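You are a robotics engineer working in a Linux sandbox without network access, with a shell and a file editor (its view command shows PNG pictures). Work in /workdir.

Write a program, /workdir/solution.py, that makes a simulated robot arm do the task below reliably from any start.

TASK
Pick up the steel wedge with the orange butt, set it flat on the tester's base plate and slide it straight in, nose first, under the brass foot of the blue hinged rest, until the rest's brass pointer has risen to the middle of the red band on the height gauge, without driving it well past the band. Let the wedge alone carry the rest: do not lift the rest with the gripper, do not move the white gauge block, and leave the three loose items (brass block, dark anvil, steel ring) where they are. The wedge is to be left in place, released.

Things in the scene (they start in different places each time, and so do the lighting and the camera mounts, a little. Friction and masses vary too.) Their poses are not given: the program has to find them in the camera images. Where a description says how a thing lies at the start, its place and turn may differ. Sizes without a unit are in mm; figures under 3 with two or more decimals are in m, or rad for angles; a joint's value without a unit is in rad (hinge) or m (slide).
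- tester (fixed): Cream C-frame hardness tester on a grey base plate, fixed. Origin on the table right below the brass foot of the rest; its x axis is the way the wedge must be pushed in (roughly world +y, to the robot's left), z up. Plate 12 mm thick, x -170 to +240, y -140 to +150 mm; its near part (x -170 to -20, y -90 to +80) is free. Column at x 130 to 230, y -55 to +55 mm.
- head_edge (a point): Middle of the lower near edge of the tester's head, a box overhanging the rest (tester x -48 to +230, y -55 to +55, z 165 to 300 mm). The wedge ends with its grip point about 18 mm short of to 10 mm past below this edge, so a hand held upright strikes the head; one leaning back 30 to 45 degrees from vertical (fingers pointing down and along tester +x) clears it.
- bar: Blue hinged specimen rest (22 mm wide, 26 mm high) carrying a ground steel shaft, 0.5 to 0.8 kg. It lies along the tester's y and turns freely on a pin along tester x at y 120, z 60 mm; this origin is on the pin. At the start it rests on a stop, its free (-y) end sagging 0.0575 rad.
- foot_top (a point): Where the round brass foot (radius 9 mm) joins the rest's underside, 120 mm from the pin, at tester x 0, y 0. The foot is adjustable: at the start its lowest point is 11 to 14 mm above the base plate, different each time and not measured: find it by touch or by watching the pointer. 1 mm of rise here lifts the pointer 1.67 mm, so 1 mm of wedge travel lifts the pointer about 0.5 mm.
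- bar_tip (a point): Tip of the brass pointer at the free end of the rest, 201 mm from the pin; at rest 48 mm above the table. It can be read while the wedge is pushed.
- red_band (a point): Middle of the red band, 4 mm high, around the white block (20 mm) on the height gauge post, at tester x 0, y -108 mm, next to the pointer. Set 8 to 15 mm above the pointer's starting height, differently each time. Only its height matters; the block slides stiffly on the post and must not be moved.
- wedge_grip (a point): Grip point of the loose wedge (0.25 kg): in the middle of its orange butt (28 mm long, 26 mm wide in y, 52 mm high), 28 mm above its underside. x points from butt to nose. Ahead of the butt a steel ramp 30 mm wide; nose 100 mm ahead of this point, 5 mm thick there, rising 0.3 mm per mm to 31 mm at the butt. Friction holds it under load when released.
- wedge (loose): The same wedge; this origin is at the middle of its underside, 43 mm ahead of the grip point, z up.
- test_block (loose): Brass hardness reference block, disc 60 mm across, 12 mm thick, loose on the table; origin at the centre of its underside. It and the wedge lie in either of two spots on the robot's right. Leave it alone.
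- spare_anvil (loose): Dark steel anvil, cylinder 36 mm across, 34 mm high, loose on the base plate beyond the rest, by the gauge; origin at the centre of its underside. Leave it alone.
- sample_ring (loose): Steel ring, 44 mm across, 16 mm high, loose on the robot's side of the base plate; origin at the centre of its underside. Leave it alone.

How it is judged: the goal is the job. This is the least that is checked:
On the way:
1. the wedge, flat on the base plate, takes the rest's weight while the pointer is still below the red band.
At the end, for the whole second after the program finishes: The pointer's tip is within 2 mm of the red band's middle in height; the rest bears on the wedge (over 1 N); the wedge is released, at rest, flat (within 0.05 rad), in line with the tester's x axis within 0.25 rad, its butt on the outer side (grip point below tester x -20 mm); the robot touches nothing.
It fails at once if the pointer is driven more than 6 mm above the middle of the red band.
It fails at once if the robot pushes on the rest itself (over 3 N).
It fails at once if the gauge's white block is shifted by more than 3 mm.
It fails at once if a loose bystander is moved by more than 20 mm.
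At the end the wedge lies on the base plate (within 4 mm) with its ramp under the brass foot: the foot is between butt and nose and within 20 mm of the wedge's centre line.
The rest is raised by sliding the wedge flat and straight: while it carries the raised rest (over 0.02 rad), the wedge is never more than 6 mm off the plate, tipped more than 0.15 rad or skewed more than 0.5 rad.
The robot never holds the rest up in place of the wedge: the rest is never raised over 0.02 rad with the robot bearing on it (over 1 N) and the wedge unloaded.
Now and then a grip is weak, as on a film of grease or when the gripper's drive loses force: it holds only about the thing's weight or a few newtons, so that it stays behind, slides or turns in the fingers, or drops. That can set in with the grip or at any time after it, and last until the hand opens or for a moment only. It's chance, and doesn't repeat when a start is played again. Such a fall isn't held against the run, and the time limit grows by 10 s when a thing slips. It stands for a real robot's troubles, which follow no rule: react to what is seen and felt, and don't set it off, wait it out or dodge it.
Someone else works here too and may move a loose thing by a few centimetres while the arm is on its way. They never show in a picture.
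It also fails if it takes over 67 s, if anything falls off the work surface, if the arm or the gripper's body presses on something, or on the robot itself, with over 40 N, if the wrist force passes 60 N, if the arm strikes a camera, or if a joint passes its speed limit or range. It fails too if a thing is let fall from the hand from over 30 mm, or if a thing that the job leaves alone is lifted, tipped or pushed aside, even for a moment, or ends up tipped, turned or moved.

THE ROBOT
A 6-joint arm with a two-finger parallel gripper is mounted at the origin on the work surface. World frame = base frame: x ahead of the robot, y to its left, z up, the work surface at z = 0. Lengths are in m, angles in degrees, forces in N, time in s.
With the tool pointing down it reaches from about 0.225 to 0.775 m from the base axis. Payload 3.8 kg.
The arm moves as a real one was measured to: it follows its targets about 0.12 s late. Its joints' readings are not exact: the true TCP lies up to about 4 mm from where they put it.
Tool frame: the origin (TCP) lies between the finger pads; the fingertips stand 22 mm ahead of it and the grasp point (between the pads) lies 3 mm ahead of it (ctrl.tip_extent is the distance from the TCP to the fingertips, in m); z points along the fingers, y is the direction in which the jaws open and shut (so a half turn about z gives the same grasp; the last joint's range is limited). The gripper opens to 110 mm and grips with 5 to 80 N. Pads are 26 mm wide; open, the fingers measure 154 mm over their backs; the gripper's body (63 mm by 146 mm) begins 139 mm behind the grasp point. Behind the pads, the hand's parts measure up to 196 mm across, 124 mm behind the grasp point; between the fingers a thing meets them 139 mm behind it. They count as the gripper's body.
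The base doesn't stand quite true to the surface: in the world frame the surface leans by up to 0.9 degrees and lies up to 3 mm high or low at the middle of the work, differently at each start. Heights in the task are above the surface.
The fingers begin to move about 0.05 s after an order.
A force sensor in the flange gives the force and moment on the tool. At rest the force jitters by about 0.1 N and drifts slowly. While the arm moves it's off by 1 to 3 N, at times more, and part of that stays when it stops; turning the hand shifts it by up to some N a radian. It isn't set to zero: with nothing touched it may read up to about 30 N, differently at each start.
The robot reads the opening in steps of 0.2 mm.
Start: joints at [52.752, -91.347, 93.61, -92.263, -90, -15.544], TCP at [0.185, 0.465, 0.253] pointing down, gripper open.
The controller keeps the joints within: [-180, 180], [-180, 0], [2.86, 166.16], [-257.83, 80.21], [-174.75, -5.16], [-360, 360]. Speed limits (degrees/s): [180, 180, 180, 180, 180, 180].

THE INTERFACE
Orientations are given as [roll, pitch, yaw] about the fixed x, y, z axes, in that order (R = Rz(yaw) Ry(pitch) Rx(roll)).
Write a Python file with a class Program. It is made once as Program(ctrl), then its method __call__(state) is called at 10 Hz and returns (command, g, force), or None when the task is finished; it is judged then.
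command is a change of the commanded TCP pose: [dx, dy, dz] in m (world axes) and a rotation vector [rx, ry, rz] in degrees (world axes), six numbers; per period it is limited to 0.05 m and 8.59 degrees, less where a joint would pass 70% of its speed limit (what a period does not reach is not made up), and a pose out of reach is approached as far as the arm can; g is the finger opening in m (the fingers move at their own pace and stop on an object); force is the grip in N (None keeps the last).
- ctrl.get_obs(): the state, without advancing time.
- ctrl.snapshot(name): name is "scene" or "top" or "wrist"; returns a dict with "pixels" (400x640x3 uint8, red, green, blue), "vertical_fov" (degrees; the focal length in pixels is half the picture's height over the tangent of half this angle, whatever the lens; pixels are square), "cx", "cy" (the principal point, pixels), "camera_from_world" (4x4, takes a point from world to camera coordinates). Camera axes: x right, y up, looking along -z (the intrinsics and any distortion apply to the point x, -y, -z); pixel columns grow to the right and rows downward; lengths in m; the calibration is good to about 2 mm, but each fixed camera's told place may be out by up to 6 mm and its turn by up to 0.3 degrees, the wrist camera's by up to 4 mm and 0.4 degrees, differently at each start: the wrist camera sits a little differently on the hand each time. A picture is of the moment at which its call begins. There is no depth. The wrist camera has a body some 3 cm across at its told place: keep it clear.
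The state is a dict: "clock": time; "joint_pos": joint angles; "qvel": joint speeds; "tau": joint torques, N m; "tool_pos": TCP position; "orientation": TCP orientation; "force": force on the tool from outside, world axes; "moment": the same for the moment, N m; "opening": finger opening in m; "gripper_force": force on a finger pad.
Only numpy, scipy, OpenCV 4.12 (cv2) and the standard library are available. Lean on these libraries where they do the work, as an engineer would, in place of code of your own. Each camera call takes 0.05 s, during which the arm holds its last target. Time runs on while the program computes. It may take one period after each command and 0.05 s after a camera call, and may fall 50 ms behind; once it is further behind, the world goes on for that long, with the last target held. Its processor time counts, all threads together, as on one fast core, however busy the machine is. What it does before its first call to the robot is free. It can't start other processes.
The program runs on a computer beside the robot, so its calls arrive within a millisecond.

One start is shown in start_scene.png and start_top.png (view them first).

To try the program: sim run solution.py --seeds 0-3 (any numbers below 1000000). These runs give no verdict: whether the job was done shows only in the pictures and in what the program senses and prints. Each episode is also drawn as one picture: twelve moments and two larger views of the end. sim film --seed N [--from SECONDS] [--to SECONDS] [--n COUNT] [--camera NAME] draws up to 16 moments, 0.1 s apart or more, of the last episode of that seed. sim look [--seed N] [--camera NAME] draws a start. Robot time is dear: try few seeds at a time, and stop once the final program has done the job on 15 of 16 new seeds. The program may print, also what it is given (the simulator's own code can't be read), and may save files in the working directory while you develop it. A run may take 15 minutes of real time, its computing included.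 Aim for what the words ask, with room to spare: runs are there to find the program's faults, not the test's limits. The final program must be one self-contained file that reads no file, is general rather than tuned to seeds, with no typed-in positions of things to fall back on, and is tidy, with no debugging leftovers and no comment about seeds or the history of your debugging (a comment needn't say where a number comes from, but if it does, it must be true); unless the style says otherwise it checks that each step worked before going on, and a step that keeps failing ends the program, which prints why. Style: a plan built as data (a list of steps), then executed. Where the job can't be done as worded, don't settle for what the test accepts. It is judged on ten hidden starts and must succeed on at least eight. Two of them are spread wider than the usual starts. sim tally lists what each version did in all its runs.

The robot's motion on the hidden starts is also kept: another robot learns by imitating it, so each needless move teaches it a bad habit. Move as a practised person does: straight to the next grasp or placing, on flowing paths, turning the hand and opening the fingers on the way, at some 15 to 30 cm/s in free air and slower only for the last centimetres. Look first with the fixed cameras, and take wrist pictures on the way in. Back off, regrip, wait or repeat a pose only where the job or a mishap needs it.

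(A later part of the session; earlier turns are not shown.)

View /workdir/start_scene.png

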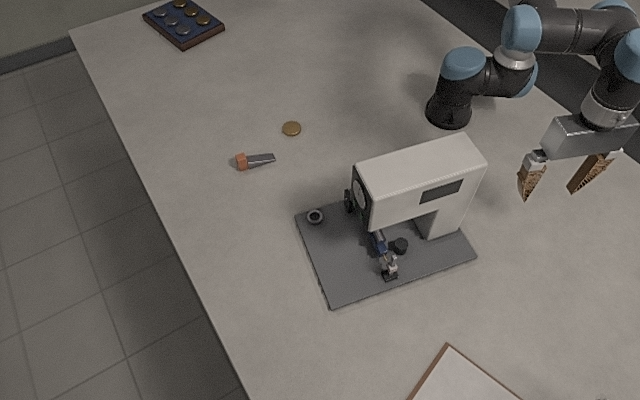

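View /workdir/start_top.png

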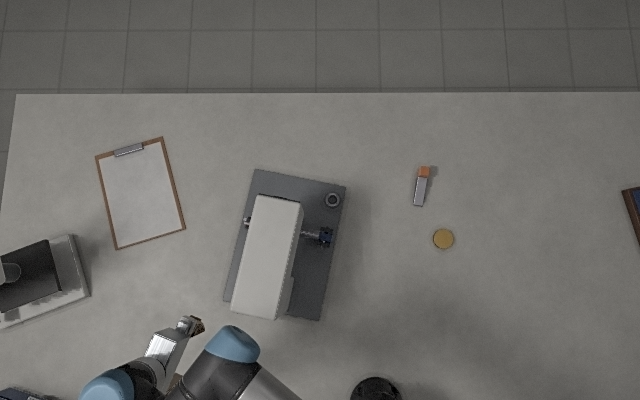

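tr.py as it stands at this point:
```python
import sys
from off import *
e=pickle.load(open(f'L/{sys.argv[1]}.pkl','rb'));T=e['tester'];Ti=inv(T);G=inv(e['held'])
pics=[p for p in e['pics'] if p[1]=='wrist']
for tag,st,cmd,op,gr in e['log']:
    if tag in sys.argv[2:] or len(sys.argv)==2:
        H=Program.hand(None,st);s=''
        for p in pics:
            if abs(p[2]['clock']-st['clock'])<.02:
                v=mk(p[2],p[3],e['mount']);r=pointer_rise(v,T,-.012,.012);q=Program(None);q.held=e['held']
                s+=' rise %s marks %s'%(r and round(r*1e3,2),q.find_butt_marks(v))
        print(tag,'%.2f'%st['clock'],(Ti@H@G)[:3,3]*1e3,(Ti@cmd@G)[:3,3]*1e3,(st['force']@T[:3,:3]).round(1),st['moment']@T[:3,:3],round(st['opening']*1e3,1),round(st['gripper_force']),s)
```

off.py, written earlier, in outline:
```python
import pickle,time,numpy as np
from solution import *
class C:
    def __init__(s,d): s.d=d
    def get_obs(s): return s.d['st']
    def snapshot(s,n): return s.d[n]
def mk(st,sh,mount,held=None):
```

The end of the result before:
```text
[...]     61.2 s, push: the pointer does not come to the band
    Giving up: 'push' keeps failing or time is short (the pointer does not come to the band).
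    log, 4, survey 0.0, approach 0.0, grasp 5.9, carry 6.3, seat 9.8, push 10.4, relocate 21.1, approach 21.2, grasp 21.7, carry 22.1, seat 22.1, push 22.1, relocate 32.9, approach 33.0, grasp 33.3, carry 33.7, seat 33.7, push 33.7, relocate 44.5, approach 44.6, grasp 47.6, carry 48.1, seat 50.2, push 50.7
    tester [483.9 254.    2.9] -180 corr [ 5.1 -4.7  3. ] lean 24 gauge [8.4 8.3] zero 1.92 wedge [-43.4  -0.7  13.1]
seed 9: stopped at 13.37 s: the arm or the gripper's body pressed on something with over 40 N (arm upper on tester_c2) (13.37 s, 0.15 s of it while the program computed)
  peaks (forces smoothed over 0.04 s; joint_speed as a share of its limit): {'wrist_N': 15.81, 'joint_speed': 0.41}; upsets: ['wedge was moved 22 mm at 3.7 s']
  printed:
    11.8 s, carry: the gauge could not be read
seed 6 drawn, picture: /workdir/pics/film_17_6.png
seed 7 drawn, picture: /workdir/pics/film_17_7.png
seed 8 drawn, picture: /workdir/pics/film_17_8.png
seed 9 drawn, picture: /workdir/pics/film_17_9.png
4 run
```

```bash
cd /workdir; ls -la L; ulimit -f; sim film --seed 8 --from 8 --to 14 --n 12 --camera wrist; sim film --seed 9 --from 7 --to 13.3 --n 16 --camera wrist; python3 tr.py 3 carry put_down relocate seat push | cut -c1-190; python3 tr.py 2 seat push | cut -c1-190
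```

View /workdir/pics/film_17_9.png

```text
total 241552
drwxr-xr-x 2 agent agent     4096 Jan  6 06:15 .
drwxr-xr-x 5 agent agent     4096 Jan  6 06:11 ..
-rw-r--r-- 1 agent agent 44666959 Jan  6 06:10 0.pkl
-rw-r--r-- 1 agent agent 39280683 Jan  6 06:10 1.pkl
-rw-r--r-- 1 agent agent 43128026 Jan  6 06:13 2.pkl
-rw-r--r-- 1 agent agent 53144805 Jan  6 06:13 3.pkl
-rw-r--r-- 1 agent agent 67108864 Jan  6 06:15 4.pkl
unlimited
picture: /workdir/pics/part_0_8.png
picture: /workdir/pics/part_1_9.png
carry 6.28 [-201.69  414.55   -0.59] [-201.74  414.49    6.98] [-5.9 10.4  0.9] [-0.25  1.01  0.21] 23.8 60  rise None marks [0.3 0.7]
carry 6.42 [-201.47  414.52    0.47] [-201.73  414.01   27.47] [-6.  10.7 -1.4] [-0.25  1.27  0.25] 25.3 11  rise None marks [-0.87  1.83]
carry 6.58 [-201.43  414.37    9.45] [-201.52  414.26   14.86] [-6.  11.3 -2.8] [-0.24  1.32  0.29] 25.3 9  rise None marks [-8.2  11.53]
put_down 6.72 [-202.42  414.19   23.68] [-201.54  414.3    12.84] [-5.9 10.2  3.2] [-0.21  0.81  0.19] 24.5 9 
put_down 6.83 [-202.43  414.3    19.49] [-202.17  414.3    17.49] [-7.1  7.9 27.2] [ 0.19 -2.01 -0.13] 24.1 15 
put_down 6.92 [-202.53  414.31   17.22] [-202.17  414.3    17.49] [-7.7  8.  25. ] [ 0.17 -1.59 -0.07] 24.3 15 
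put_down 7.03 [-202.53  414.21   18.06] [-202.17  414.3    17.49] [-6.9  9.6  8.1] [-0.24  0.39  0.11] 24.3 15 
put_down 7.12 [-202.41  414.25   18.  ] [-202.17  414.3    17.49] [-6.  11.   0.4] [-0.19  1.08  0.24] 33.4 0 
relocate 7.22 [-202.15  414.34   17.52] [-202.17  414.3    17.49] [-5.9 10.7  0.6] [-0.19  1.08  0.23] 63.1 0 
relocate 7.33 [-202.14  414.33   17.47] [-203.25  413.84   20.1 ] [-5.8 10.5  0.5] [-0.21  1.08  0.23] 69.2 0  rise None marks [-11.83    inf]
relocate 7.47 [-202.26  414.23   17.9 ] [-206.46  412.47   27.84] [-5.9 10.4 -0.1] [-0.22  1.07  0.23] 69.9 0 
relocate 7.58 [-203.41  413.64   20.73] [-211.41  410.37   39.78] [-5.8 10.8 -0.5] [-0.22  1.08  0.24] 69.9 0 
relocate 7.67 [-206.41  412.48   27.89] [-216.24  408.31   52.22] [-6.1 10.1 -1. ] [-0.21  1.07  0.22] 69.9 0 
relocate 7.78 [-211.09  410.63   38.73] [-219.53  406.88   65.23] [-6.7 10.6 -0.3] [-0.19  1.11  0.24] 69.9 0 
relocate 7.88 [-215.76  408.73   51.05] [-221.03  406.17   78.62] [-6.3 10.6  0.9] [-0.22  1.12  0.23] 69.9 0 
relocate 7.97 [-219.12  407.25   63.91] [-221.17  406.02   91.72] [-6.  10.8  1.1] [-0.23  1.14  0.23] 69.9 0 
relocate 8.07 [-220.86  406.43   77.08] [-221.19  405.94  100.23] [-5.7 10.1  0.3] [-0.24  1.13  0.24] 69.9 0 
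relocate 8.18 [-221.45  406.16   89.67] [-221.2   405.92  103.07] [-5.3 10.9 -0.2] [-0.18  1.05  0.24] 69.9 0 
carry 10.38 [-200.92  415.01   -1.83] [-200.96  414.93    5.72] [-5.9 10.5  0.7] [-0.24  1.03  0.23] 23.2 60  rise None marks [0.01 0.13]
carry 10.53 [-200.71  414.91   -0.82] [-200.95  414.45   26.22] [-6.4 11.2 -3.4] [-0.43  1.62  0.24] 23.2 60  rise None marks [-0.29  0.19]
carry 10.68 [-200.59  414.74    7.97] [-198.25  403.6    42.64] [-5.4 10.5 -4.5] [-0.46  1.66  0.24] 23.2 60  rise None marks [-0.36  0.17]
carry 10.82 [-200.54  412.74   26.73] [-192.81  382.28   45.26] [-6.3 11.8 -3. ] [-0.14  1.62  0.36] 23.2 60  rise None marks [-0.45  0.1 ]
carry 10.97 [-197.91  401.16   41.27] [-187.06  359.77   46.04] [-7.1 12.8 -2.4] [0.1  1.54 0.45] 23.2 60  rise None marks [-0.21 -0.1 ]
carry 11.12 [-192.5   380.64   44.78] [-181.09  336.3    46.86] [-5.9 12.7 -3.1] [0.05 1.57 0.41] 23.2 60  rise None marks [-0.21  0.04]
carry 11.28 [-186.71  358.09   45.83] [-174.88  311.85   47.72] [-6.5 13.3 -1.6] [0.1  1.62 0.43] 23.2 60  rise None marks [-0.23  0.23]
carry 11.43 [-180.73  334.58   46.65] [-168.42  286.34   48.61] [-6.4 13.7 -2.3] [0.18 1.61 0.43] 23.2 60  rise None marks [-0.32 -0.04]
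carry 11.57 [-174.52  310.05   47.55] [-161.62  259.77   49.38] [-6.4 13.9 -2.9] [0.26 1.65 0.44] 23.2 60  rise None marks [-0.19  0.2 ]
carry 11.72 [-168.03  284.48   48.38] [-154.58  232.06   50.23] [-6.  14.4 -2.7] [0.31 1.66 0.44] 23.2 60  rise None marks [-0.26 -0.07]
carry 11.88 [-161.3   257.83   49.17] [-148.33  202.79   50.88] [-5.6 13.6 -3.2] [0.4  1.68 0.46] 23.2 60  rise 1.38 marks [-0.2  -0.13]
carry 12.03 [-154.43  230.05   50.05] [-143.73  172.61   51.01] [-6.1 13.9 -2.1] [0.51 1.67 0.49] 23.2 60  rise 1.6 marks [-0.2   0.22]
carry 12.18 [-148.4   200.8    50.64] [-140.89  142.79   50.56] [-5.3 14.5 -2.6] [0.59 1.62 0.48] 23.2 60  rise 1.69 marks [-0.15  0.18]
carry 12.32 [-143.95  170.79   50.75] [-139.63  114.53   49.69] [-5.6 14.  -2.2] [0.62 1.6  0.47] 23.2 60  rise None marks [-0.17  0.14]
carry 12.47 [-141.17  141.21   50.26] [-138.54   88.25   48.75] [-5.1 15.3 -2. ] [0.6  1.59 0.46] 23.2 60  rise None marks [-0.57 -0.2 ]
carry 12.62 [-139.78  113.1    49.4 ] [-135.8    63.89   47.37] [-6.1 12.6 -2.1] [0.56 1.58 0.43] 23.2 60  rise None marks [-0.52 -0.1 ]
carry 12.78 [-138.36   86.95   48.35] [-131.39   41.13   45.51] [-5.9 14.2 -2.3] [0.55 1.64 0.42] 23.2 60  rise None marks [-0.52 -0.05]
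carry 12.93 [-135.5    62.69   46.96] [-125.84   19.64   43.32] [-5.2 13.7 -1.7] [0.53 1.65 0.43] 23.2 60  rise None marks [-0.61 -0.13]
carry 13.07 [-131.01   39.89   45.05] [-120.64    2.83   37.5 ] [-6.4 14.2 -1.8] [0.5  1.67 0.4 ] 23.2 60  rise None marks [-0.62  0.23]
carry 13.22 [-125.7    19.02   42.3 ] [-117.52    0.57   23.64] [-5.7 13.5 -2. ] [0.39 1.63 0.37] 23.2 60  rise 1.81 marks [-0.65  0.08]
carry 13.38 [-120.78    3.99   35.5 ] [-115.92    0.34   16.69] [-6.  12.2 -0.4] [0.04 1.46 0.2 ] 23.2 60  rise 1.71 marks [-0.75 -0.1 ]
seat 13.53 [-117.44    0.85   23.47] [-115.01   -0.04   16.69] [-5.4 12.1 -2.3] [0.17 1.56 0.25] 23.2 60  rise 1.95 marks [-0.75  0.08]
seat 13.68 [-115.74    0.38   17.11] [-115.01   -0.03   15.19] [-5.8 12.4 -2.7] [0.21 1.61 0.27] 23.2 60 
seat 13.78 [-115.24    0.08   16.36] [-115.01   -0.01   13.69] [-5.5 11.8 -1.9] [0.18 1.56 0.26] 23.2 60 
seat 13.88 [-115.03   -0.01   15.11] [-115.     -0.     12.19] [-5.5 11.9 -2.1] [0.21 1.56 0.27] 23.2 60 
seat 13.97 [-114.97    0.01   13.62] [-115.      0.01   10.69] [-5.8 11.7 -2.6] [0.2  1.6  0.25] 23.2 60 
seat 14.07 [-114.97    0.03   12.19] [-115.      0.     11.78] [-6.9 12.3  2.8] [0.24 0.95 0.31] 23.2 60 
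push 14.18 [-114.99    0.04   11.9 ] [-113.      0.     11.93] [-4.9 13.4  7. ] [ 0.53 -0.07  0.44] 25.1 15  rise 1.55 marks [0.01 0.12]
push 14.32 [-114.82    0.02   12.06] [-109.      0.     11.92] [-6.5 12.4  1.3] [0.18 1.25 0.28] 25.1 15  rise 1.76 marks [-0.09  0.33]
push 14.47 [-112.62    0.01   11.96] [-104.      0.     11.89] [-6.7 12.3  0.9] [0.17 1.3  0.27] 25.1 15  rise 1.67 marks [0.   0.09]
push 14.62 [-108.68    0.02   11.94] [-99.     0.    11.84] [-6.6 12.   0. ] [0.18 1.32 0.27] 25.1 15  rise 1.61 marks [-0.06  0.11]
push 14.78 [-103.77   -0.02   11.95] [-94.     0.    11.81] [-6.6 12.   0.9] [0.19 1.31 0.26] 25.1 15  rise 1.68 marks [-0.18  0.28]
push 14.93 [-98.77  -0.02  11.91] [-89.     0.    11.79] [-6.8 11.6  1.1] [0.17 1.33 0.26] 25.1 15  rise 1.51 marks [-0.1   0.13]
push 15.07 [-93.74   0.02  11.83] [-84.     0.    11.75] [-7.  11.7  0.7] [0.18 1.32 0.26] 25.1 15  rise 1.48 marks [-0.08  0.23]
push 15.22 [-88.77   0.    11.84] [-79.     0.    11.71] [-7.  12.2  0.5] [0.18 1.33 0.27] 25.1 15  rise 1.41 marks [0.02 0.11]
push 15.38 [-83.78   0.02  11.8 ] [-74.     0.    11.68] [-6.6 12.3  0.7] [0.18 1.32 0.27] 25.1 15  rise 1.08 marks [-0.01  0.03]
push 15.53 [-78.76  -0.01  11.77] [-69.     0.    11.64] [-6.  11.9  0.5] [0.18 1.31 0.25] 25.1 15  rise 0.95 marks [-0.05  0.13]
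push 15.68 [-74.07   0.06  11.75] [-64.     0.    11.59] [-9.2 12.2 -0. ] [0.17 2.15 0.28] 25.3 15  rise 1.06 marks [-2.56  2.13]
push 15.82 [-69.15   0.06  11.7 ] [-59.     0.    11.53] [-9.2 12.1 -0. ] [0.11 2.13 0.24] 25.3 15  rise 3.64 marks [-2.66  2.4 ]
push 15.97 [-64.16   0.04  11.67] [-56.23   0.    11.49] [-9.1 12.   0.6] [0.12 2.13 0.26] 25.3 15  rise 5.82 marks [-2.59  2.49]
push 16.12 [-59.53   0.05  11.66] [-55.07   0.    11.43] [-8.6 11.6  0.2] [0.11 2.05 0.25] 25.3 15  rise 7.9 marks [-2.62  2.28]
push 16.27 [-56.83   0.02  11.63] [-54.74   0.01  11.38] [-9.1 11.6  0.5] [0.1  1.96 0.26] 25.3 15  rise 9.27 marks [-2.61  2.26]
seat 9.18 [-116.27    0.6    23.23] [-114.93    0.02   16.39] [ 5.2 -7.7 -2. ] [-0.3   1.28  0.19] 23.8 60  rise -0.21 marks [ 3.78 -5.86]
seat 9.33 [-115.04    0.21   16.88] [-114.96    0.02   14.89] [ 4.9 -7.8 -3. ] [-0.26  1.34  0.2 ] 23.8 60 
seat 9.43 [-114.95    0.06   16.06] [-114.98    0.01   13.39] [ 5.1 -7.7 -2.3] [-0.27  1.29  0.19] 23.8 60 
seat 9.53 [-114.94    0.     14.84] [-115.     -0.     11.89] [ 5.2 -7.7 -1.5] [-0.29  1.31  0.2 ] 23.8 60 
seat 9.63 [-114.94    0.04   13.34] [-115.02   -0.01   10.39] [ 5.  -8.1 -2.3] [-0.28  1.31  0.2 ] 23.8 60 
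seat 9.73 [-114.94    0.01   11.84] [-115.05   -0.02    8.89] [ 5.9 -8.3 -2.5] [-0.29  1.3   0.22] 23.8 60 
seat 9.83 [-114.96   -0.02   10.33] [-115.07   -0.02    7.39] [ 5.4 -8.2 -2.3] [-0.29  1.3   0.21] 23.8 60 
seat 9.93 [-114.98   -0.01    8.85] [-115.09   -0.03    5.89] [ 5.9 -8.5 -2.2] [-0.3   1.28  0.23] 23.8 60 
seat 10.03 [-115.03   -0.      7.35] [-115.11   -0.04    4.39] [ 5.2 -8.9 -2.4] [-0.32  1.3   0.22] 23.8 60 
seat 10.13 [-115.06   -0.02    6.73] [-115.09   -0.03    6.33] [ 8.1 -7.5 16.5] [ 0.16 -1.94  0.46] 23.8 60 
push 10.23 [-115.15   -0.06    6.54] [-113.08   -0.03    6.7 ] [ 7.8 -7.2 15.6] [ 0.12 -1.84  0.44] 25.1 15  rise -0.43 marks [ 4.81 -6.17]
push 10.38 [-114.94   -0.03    6.87] [-109.08   -0.03    6.72] [ 3.6 -8.   4.9] [-0.23  0.85  0.28] 25.1 15  rise -0.12 marks [ 4.14 -5.74]
push 10.53 [-112.83   -0.02    6.89] [-104.08   -0.03    6.65] [ 3.6 -8.7  2.1] [-0.31  1.01  0.22] 25.1 15  rise -0.08 marks [ 4.34 -5.71]
push 10.68 [-108.82   -0.07    6.87] [-99.08  -0.03   6.55] [ 4.2 -7.9  1.3] [-0.3   1.    0.23] 25.1 15  rise -0.17 marks [ 4.18 -5.74]
push 10.83 [-103.92   -0.08    6.79] [-94.08  -0.03   6.47] [ 3.5 -7.7  1.9] [-0.29  1.02  0.21] 25.1 15  rise -0.19 marks [ 4.15 -5.85]
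push 10.98 [-98.98  -0.06   6.79] [-89.08  -0.03   6.4 ] [ 4.3 -8.1  2. ] [-0.28  1.    0.22] 25.1 15  rise -0.24 marks [ 4.53 -5.63]
push 11.13 [-93.99  -0.05   6.69] [-84.09  -0.03   6.34] [ 3.5 -7.8  2.8] [-0.28  0.98  0.21] 25.1 15  rise -0.34 marks [ 4.21 -5.72]
push 11.28 [-89.01  -0.07   6.65] [-79.09  -0.03   6.3 ] [ 3.7 -8.   3. ] [-0.28  0.98  0.2 ] 25.1 15  rise -0.34 marks [ 4.58 -5.86]
push 11.43 [-84.01  -0.06   6.58] [-74.09  -0.03   6.25] [ 3.3 -8.4  2.9] [-0.29  0.99  0.21] 25.1 15  rise -0.56 marks [ 4.04 -5.72]
push 11.58 [-78.98  -0.07   6.55] [-69.09  -0.03   6.19] [ 2.9 -7.8  2.7] [-0.27  0.97  0.19] 25.1 15  rise -0.45 marks [ 4.43 -5.73]
push 11.73 [-74.03  -0.09   6.49] [-64.09  -0.03   6.14] [ 3.3 -8.8  2.8] [-0.3   0.96  0.2 ] 25.1 15  rise -0.53 marks [ 4.04 -5.86]
push 11.88 [-69.55  -0.04   6.47] [-59.09  -0.03   6.07] [-0.1 -8.1  2.4] [-0.34  2.18  0.18] 25.1 15  rise 0.85 marks [ 4.12 -5.73]
push 12.03 [-64.57  -0.05   6.44] [-54.43  -0.03   6.01] [ 0.1 -8.6  2.2] [-0.35  2.16  0.19] 25.1 15  rise 3.26 marks [ 4.17 -5.72]
push 12.18 [-59.62  -0.04   6.33] [-52.94  -0.03   5.99] [-0.4 -8.3  2.2] [-0.29  2.15  0.18] 25.1 15  rise 5.67 marks [ 4.04 -5.75]
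push 12.33 [-55.46  -0.03   6.31] [-52.63  -0.03   6.  ] [ 0.2 -8.1  2.5] [-0.33  2.04  0.19] 25.1 15  rise 7.85 marks [ 4.09 -5.33]
```

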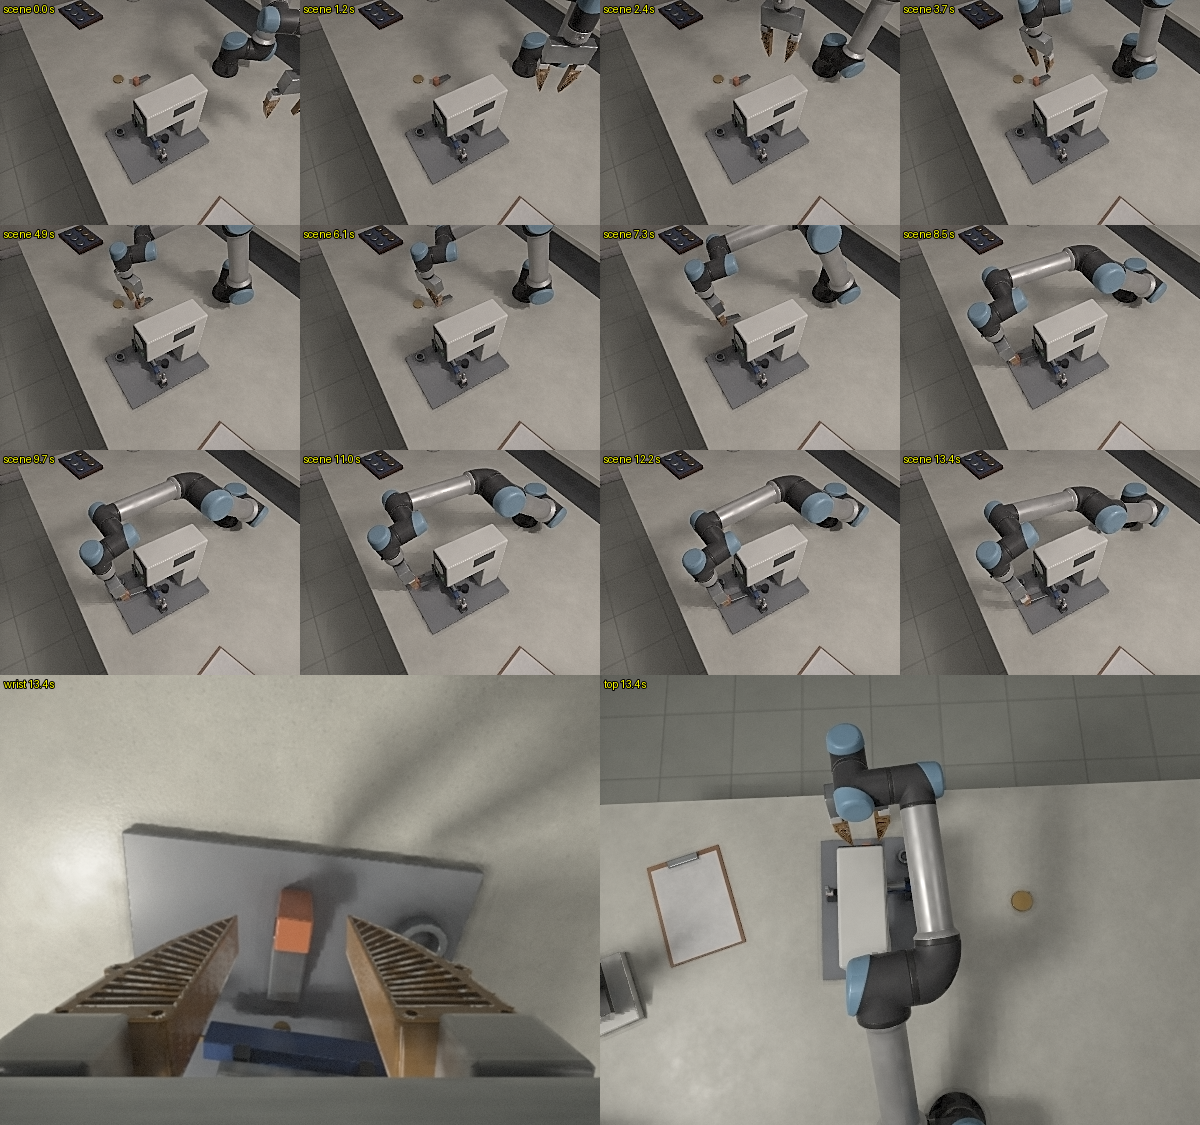

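View /workdir/pics/part_1_9.png

```bash
cd /workdir; cat > chk.py <<'E'
import sys
from off import *
# replay tester tracking of logs, showing per-edge residuals and overlay
o=[]
for k in sys.argv[1:]:
    e=pickle.load(open(f'L/{k}.pkl','rb'));T=e['tester']
    W=[(p[0],mk(p[2],p[3],e['mount'],e['held'] if p[0] in('carry','push') else None)) for p in e['pics'] if p[1]=='wrist']
    c=[v for t,v in W if t=='carry'];u=[v for t,v in W if t=='push'];row=[]
    for v in (c[-9],u[0]):
        im=cv2.resize(np.clip(v.rgb[100:380,:,::-1]*1.3,0,255).astype('u1'),None,fx=1.5,fy=1.5,interpolation=2)
        s=TESTER_NEAR.in_view(v,T);px,n,of,w=TESTER_NEAR.find(v,T,s,6)
        for a,b in zip(px,px+n*of[:,None]):
            for q,col in((a,(0,255,0)),(b,(0,0,255))): cv2.circle(im,tuple((((q+.5-[0,100])*1.5-.5)*4).astype(int)),3,col,-1,cv2.LINE_AA,2)
        row.append(im)
    o.append(np.hstack(row))
cv2.imwrite('a.png',np.vstack(o))
E
python3 chk.py 0 2 3
```

View /workdir/a.png

View /workdir/pics/part_0_8.png

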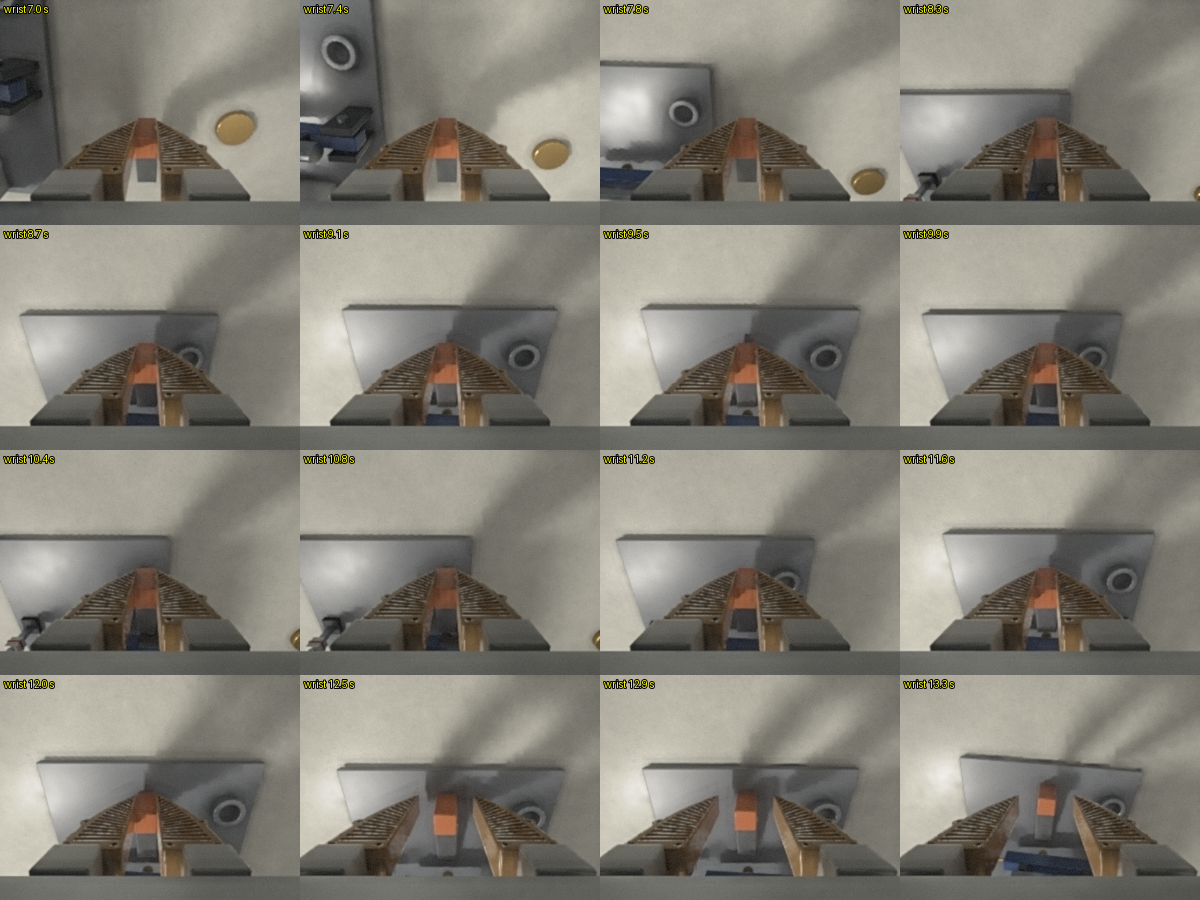

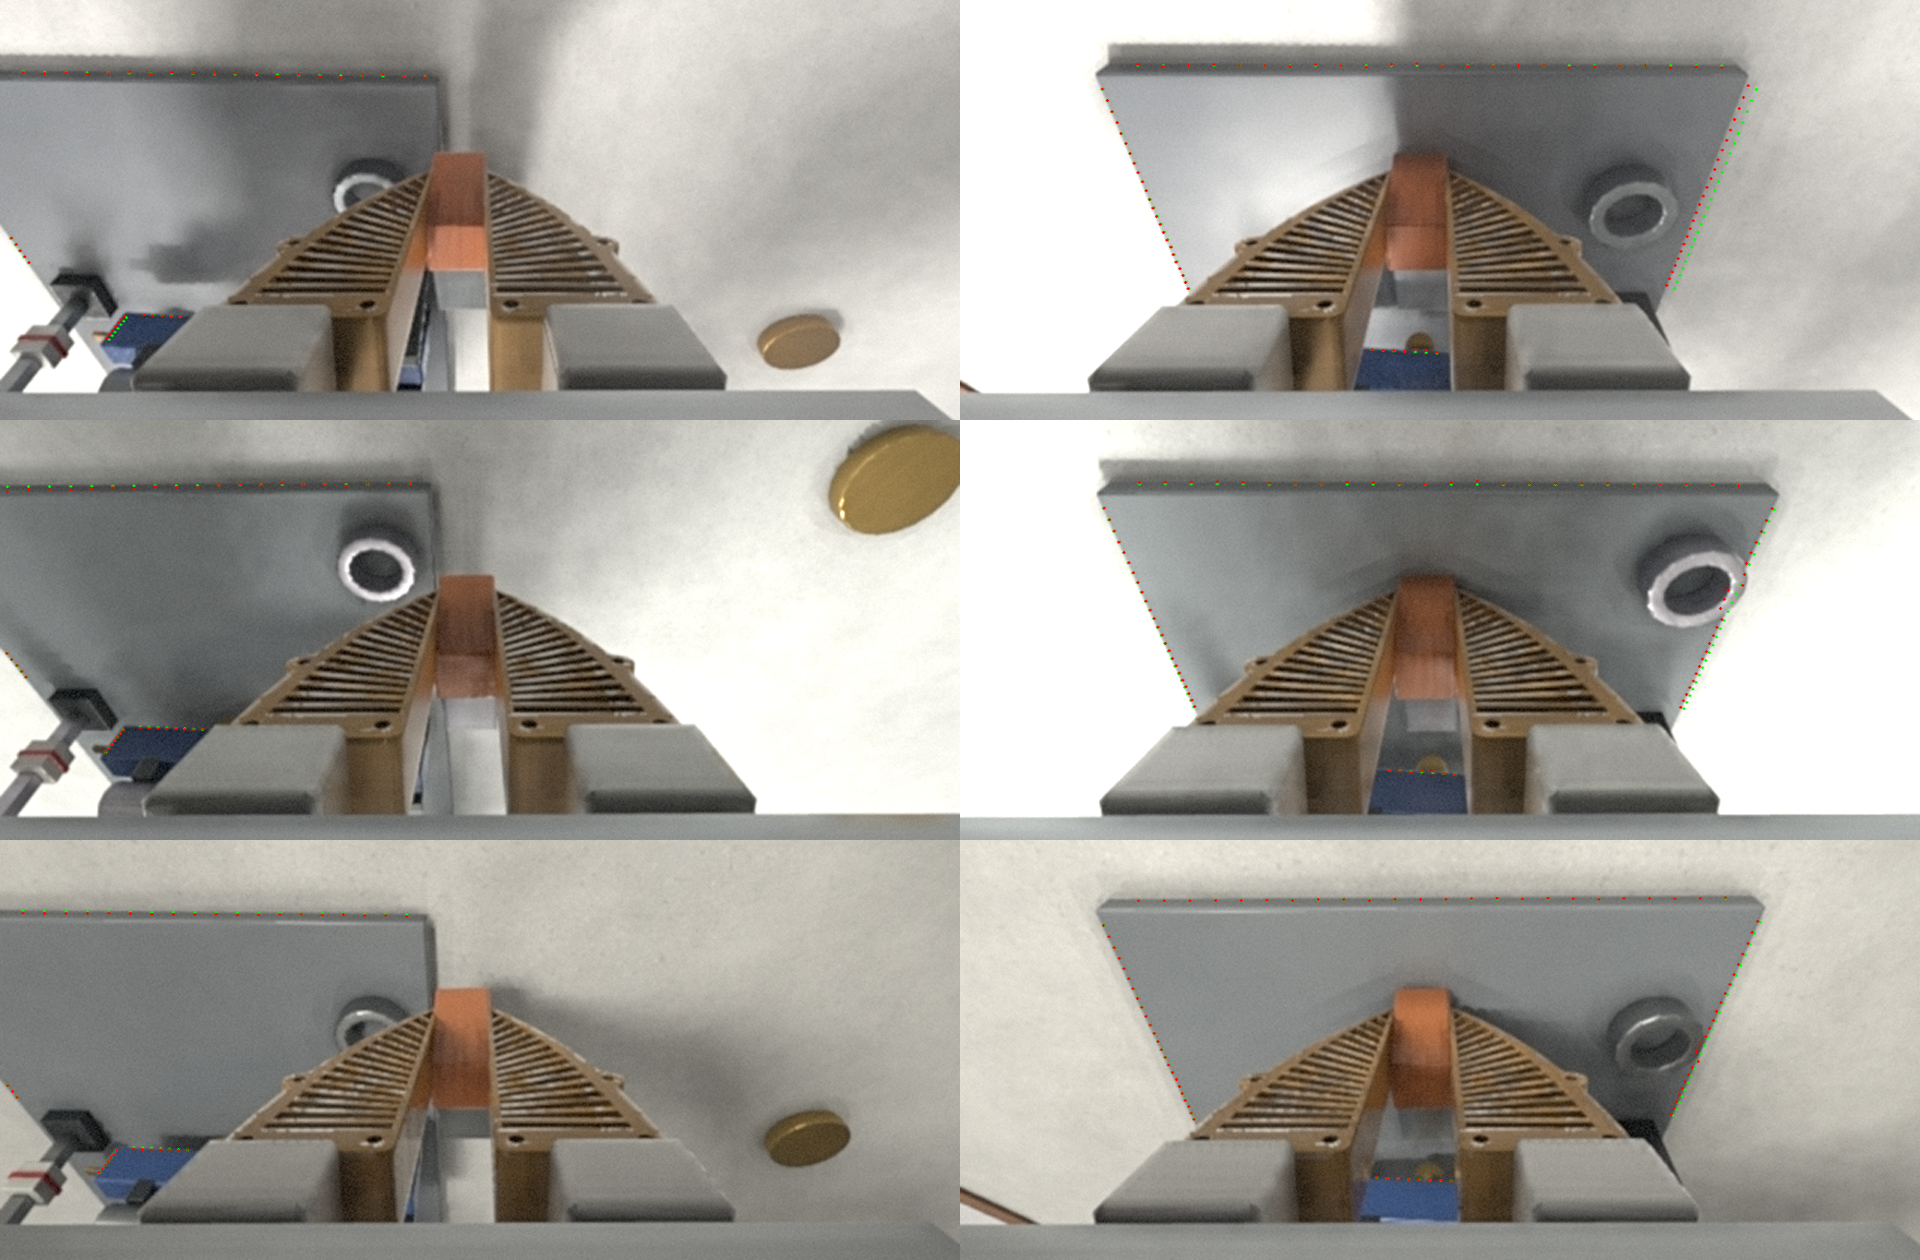

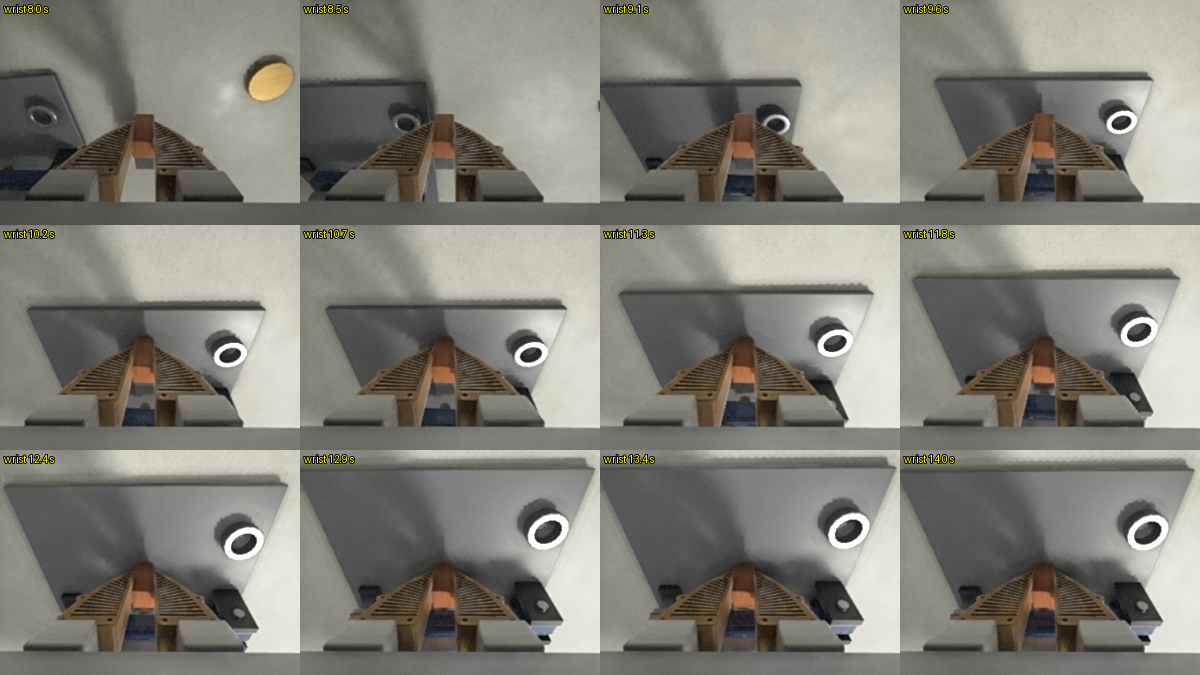

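```bash
cd /workdir; cat > rw.py <<'E'
import sys
from off import *
o=[]
for k in sys.argv[1:]:
    e=pickle.load(open(f'L/{k}.pkl','rb'));S={p[1]:p[3] for p in e['pics'] if p[0]=='survey'};S['st']=e['pics'][0][2]
    p=Program(C(S));p.state=S['st'];p.target=p.hand();list(p.survey());print(k,fmt(p.mount));p.held=e['held']
    for tag,n,st,sh in e['pics']:
        if tag in('approach','grasp','relocate') and n=='wrist':
            v=mk(st,sh,p.mount);ok=p.watch_wedge(v);t=Track(WEDGE_OUTLINE,p.wedge.pose,p.wedge.spread);t.update(v,(6,3,2))
            print(tag,ok,len(p.wedge.sightings),'%.2f'%p.wedge.quality,fmt(p.wedge.pose),'single',(inv(p.wedge.pose)@t.pose)[:3,3]*1e3,'%.2f'%t.quality,'hand',(inv(p.wedge.pose)@v.hand)[:3,3]*1e3)
            if tag!='approach':
                im=cv2.resize(np.clip(v.rgb[170:330,260:370,::-1]*1.3,0,255).astype('u1'),None,fx=4,fy=4,interpolation=2)
                for q in v.project(apply(p.wedge.pose,WEDGE_OUTLINE.points[WEDGE_OUTLINE.in_view(v,p.wedge.pose)])): cv2.circle(im,tuple(((q+.5-[260,170])*4).astype(int)),1,(0,255,0),-1)
                o.append(im)
o=(o+[o[0]*0]*8)[:8]
cv2.imwrite('a.png',np.vstack([np.hstack(o[:4]),np.hstack(o[4:])]))
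E
python3 rw.py 2 3
```

View /workdir/a.png

```text
2 [-0.56 -1.56 -1.58] [-0.08  0.03 -0.05]
approach True 1 0.92 [ 528.35 -192.9    -0.47] [  0.01   0.03 163.45] single [ 0.15 -0.08  0.01] 0.92 hand [ 184.6  -219.54  345.89]
approach True 2 0.90 [ 528.26 -192.28    0.03] [  0.04   0.04 163.61] single [ 0.16 -0.53  0.07] 0.88 hand [ 149.19 -188.38  325.29]
approach True 3 0.92 [ 528.22 -191.45    1.01] [  0.06   0.04 163.76] single [ 0.35 -0.61  0.47] 0.93 hand [ 119.54 -161.3   296.39]
approach True 4 0.84 [ 528.3  -190.82    1.85] [  0.03   0.02 163.86] single [-0.06 -0.69 -0.61] 0.94 hand [  93.56 -135.82  267.41]
approach True 5 0.84 [ 528.37 -190.51    2.23] [  0.04   0.01 163.87] single [ 0.15 -0.23 -1.25] 0.92 hand [  69.26 -111.66  240.38]
approach True 6 0.86 [ 528.49 -190.07    2.75] [  0.04  -0.01 164.03] single [ 0.1  -0.75 -1.28] 0.82 hand [ 45.6  -88.61 214.3 ]
approach True 7 0.93 [ 528.65 -189.58    3.4 ] [ -0.02  -0.02 164.27] single [ 0.01 -0.58 -0.81] 0.91 hand [ 22.87 -66.43 189.18]
approach True 8 0.93 [ 528.72 -189.39    3.72] [ -0.05  -0.01 164.34] single [ 0.78 -0.05 -1.29] 0.92 hand [  1.51 -45.47 165.63]
approach True 9 0.90 [ 528.78 -189.26    3.95] [ -0.09   0.01 164.39] single [ 1.64 -0.01 -2.07] 0.91 hand [-18.82 -25.51 143.  ]
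approach True 10 0.90 [ 528.81 -189.17    4.24] [ -0.1    0.01 164.37] single [ 0.99 -0.15 -0.08] 1.00 hand [-33.01  -8.66 117.08]
approach True 1 0.76 [ 533.66 -190.37   -1.07] [ -0.01  -0.   162.31] single [ 7.76 -0.12 -0.71] 0.87 hand [-27.    -1.82  94.46]
approach True 2 0.75 [ 532.44 -189.9    -1.26] [  0.01   0.02 162.31] single [ 5.81 -0.36  1.06] 0.82 hand [-22.21  -0.3   71.01]
approach True 3 0.73 [ 530.49 -189.17   -1.57] [  0.01   0.02 162.36] single [ 3.16 -0.29  1.34] 0.78 hand [-17.54   0.04  53.17]
grasp True 4 0.73 [ 529.88 -188.96   -1.37] [  0.02   0.05 162.36] single [ 4.97 -0.32  2.38] 0.88 hand [-11.38  -0.02  40.9 ]
grasp True 1 0.60 [ 526.2  -184.39    0.19] [   0.01   -0.   -144.15] single [-0.35  0.33  0.52] 0.63 hand [-5.26 12.29 35.69]
3 [-0.44  0.52 -0.46] [-0.04  0.01 -0.04]
approach True 1 0.94 [ 682.12 -186.62   -1.33] [   0.01   -0.01 -171.52] single [-0.07  0.58 -0.95] 0.94 hand [ 120.7  -272.34  308.53]
approach True 2 0.94 [ 682.24 -186.95   -2.27] [   0.05   -0.   -171.42] single [-0.01  0.42 -1.  ] 0.94 hand [ 100.01 -236.05  283.48]
approach True 3 0.98 [ 682.13 -186.85   -2.32] [   0.06   -0.   -171.44] single [ 0.27  0.46 -1.21] 0.97 hand [  80.91 -201.11  258.42]
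approach True 4 0.95 [ 682.03 -186.3    -1.72] [   0.09    0.01 -171.38] single [ 0.31  0.22 -1.11] 0.95 hand [  60.63 -167.6   233.95]
approach True 5 0.97 [ 682.01 -185.75   -1.04] [   0.15    0.01 -171.36] single [ 0.1  -0.08 -0.88] 0.97 hand [  40.84 -135.71  211.01]
approach True 6 0.92 [ 682.02 -185.27   -0.39] [   0.2     0.02 -171.34] single [ 0.25 -0.12 -1.11] 0.92 hand [  21.78 -105.4   189.3 ]
approach True 7 0.93 [ 682.05 -184.67    0.52] [   0.25    0.03 -171.2 ] single [ 0.66 -0.24 -0.91] 0.97 hand [  3.22 -76.29 168.37]
approach True 8 0.94 [ 682.09 -184.37    1.  ] [   0.33    0.04 -171.08] single [ 0.72 -0.1  -0.87] 0.94 hand [-14.48 -48.58 148.81]
approach True 9 1.00 [ 682.11 -184.31    1.17] [   0.37    0.04 -171.14] single [ 0.83  0.04 -1.12] 0.99 hand [-30.24 -22.76 129.06]
approach True 10 0.93 [ 682.12 -184.32    1.25] [   0.4     0.02 -171.21] single [ 0.29  0.07 -0.42] 0.90 hand [-35.19  -5.17 102.72]
approach True 11 0.95 [ 682.14 -184.32    1.28] [   0.45    0.04 -171.26] single [ 0.07 -0.09 -0.75] 0.95 hand [-28.73  -0.25  77.61]
approach True 12 0.88 [ 682.15 -184.31    1.25] [   0.48    0.08 -171.29] single [ 1.22 -0.16 -1.5 ] 0.90 hand [-20.66  -0.02  59.36]
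approach True 13 0.81 [ 682.16 -184.31    1.23] [   0.52    0.11 -171.31] single [ 0.95 -0.03 -1.09] 0.85 hand [-14.51   0.    45.77]
grasp True 14 0.78 [ 682.19 -184.29    1.23] [   0.57    0.11 -171.33] single [ 0.62 -0.29 -1.12] 0.78 hand [-11.78  -0.05  39.77]
grasp True 15 0.91 [ 682.21 -184.28    1.2 ] [   0.63    0.13 -171.31] single [ 0.81 -0.16 -1.17] 0.91 hand [-10.46  -0.07  36.77]
relocate True 16 0.90 [ 682.22 -184.27    1.18] [   0.66    0.17 -171.32] single [ 0.68 -0.05 -0.93] 0.89 hand [-10.95  -0.06  54.86]
relocate True 16 0.98 [ 682.22 -184.29    1.17] [   0.7     0.18 -171.34] single [ 0.76  0.2  -0.82] 0.97 hand [-32.19  -0.08 135.62]
approach True 16 0.98 [ 682.24 -184.29    1.14] [   0.75    0.2  -171.36] single [ 1.09  0.17 -1.22] 0.97 hand [-32.23  -0.19 137.99]
approach True 16 0.97 [ 682.23 -184.31    1.08] [   0.78    0.21 -171.39] single [ 0.65  0.18 -0.73] 0.97 hand [-34.16  -0.13 136.35]
approach True 16 0.98 [ 682.21 -184.31    1.03] [   0.8     0.24 -171.41] single [ 1.05  0.18 -1.05] 0.96 hand [-41.49   0.27 115.88]
approach True 16 0.93 [ 682.13 -184.32    0.92] [   0.82    0.26 -171.43] single [ 0.62  0.04 -0.7 ] 0.93 hand [-33.99   0.26  88.18]
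approach True 16 0.89 [ 681.83 -184.36    0.6 ] [   0.8     0.29 -171.44] single [ 0.33  0.03 -0.32] 0.90 hand [-24.29   0.16  66.86]
approach True 16 0.84 [ 681.4  -184.4     0.14] [   0.77    0.34 -171.45] single [ 0.27 -0.06 -0.41] 0.85 hand [-17.41   0.11  51.52]
grasp True 16 0.80 [ 681.17 -184.41   -0.1 ] [   0.74    0.34 -171.46] single [ 0.05 -0.18 -0.1 ] 0.80 hand [-12.39   0.08  40.45]
grasp True 16 0.97 [ 681.07 -184.42   -0.22] [   0.72    0.33 -171.47] single [-0.32 -0.11  0.35] 0.97 hand [-10.78   0.02  36.92]
```

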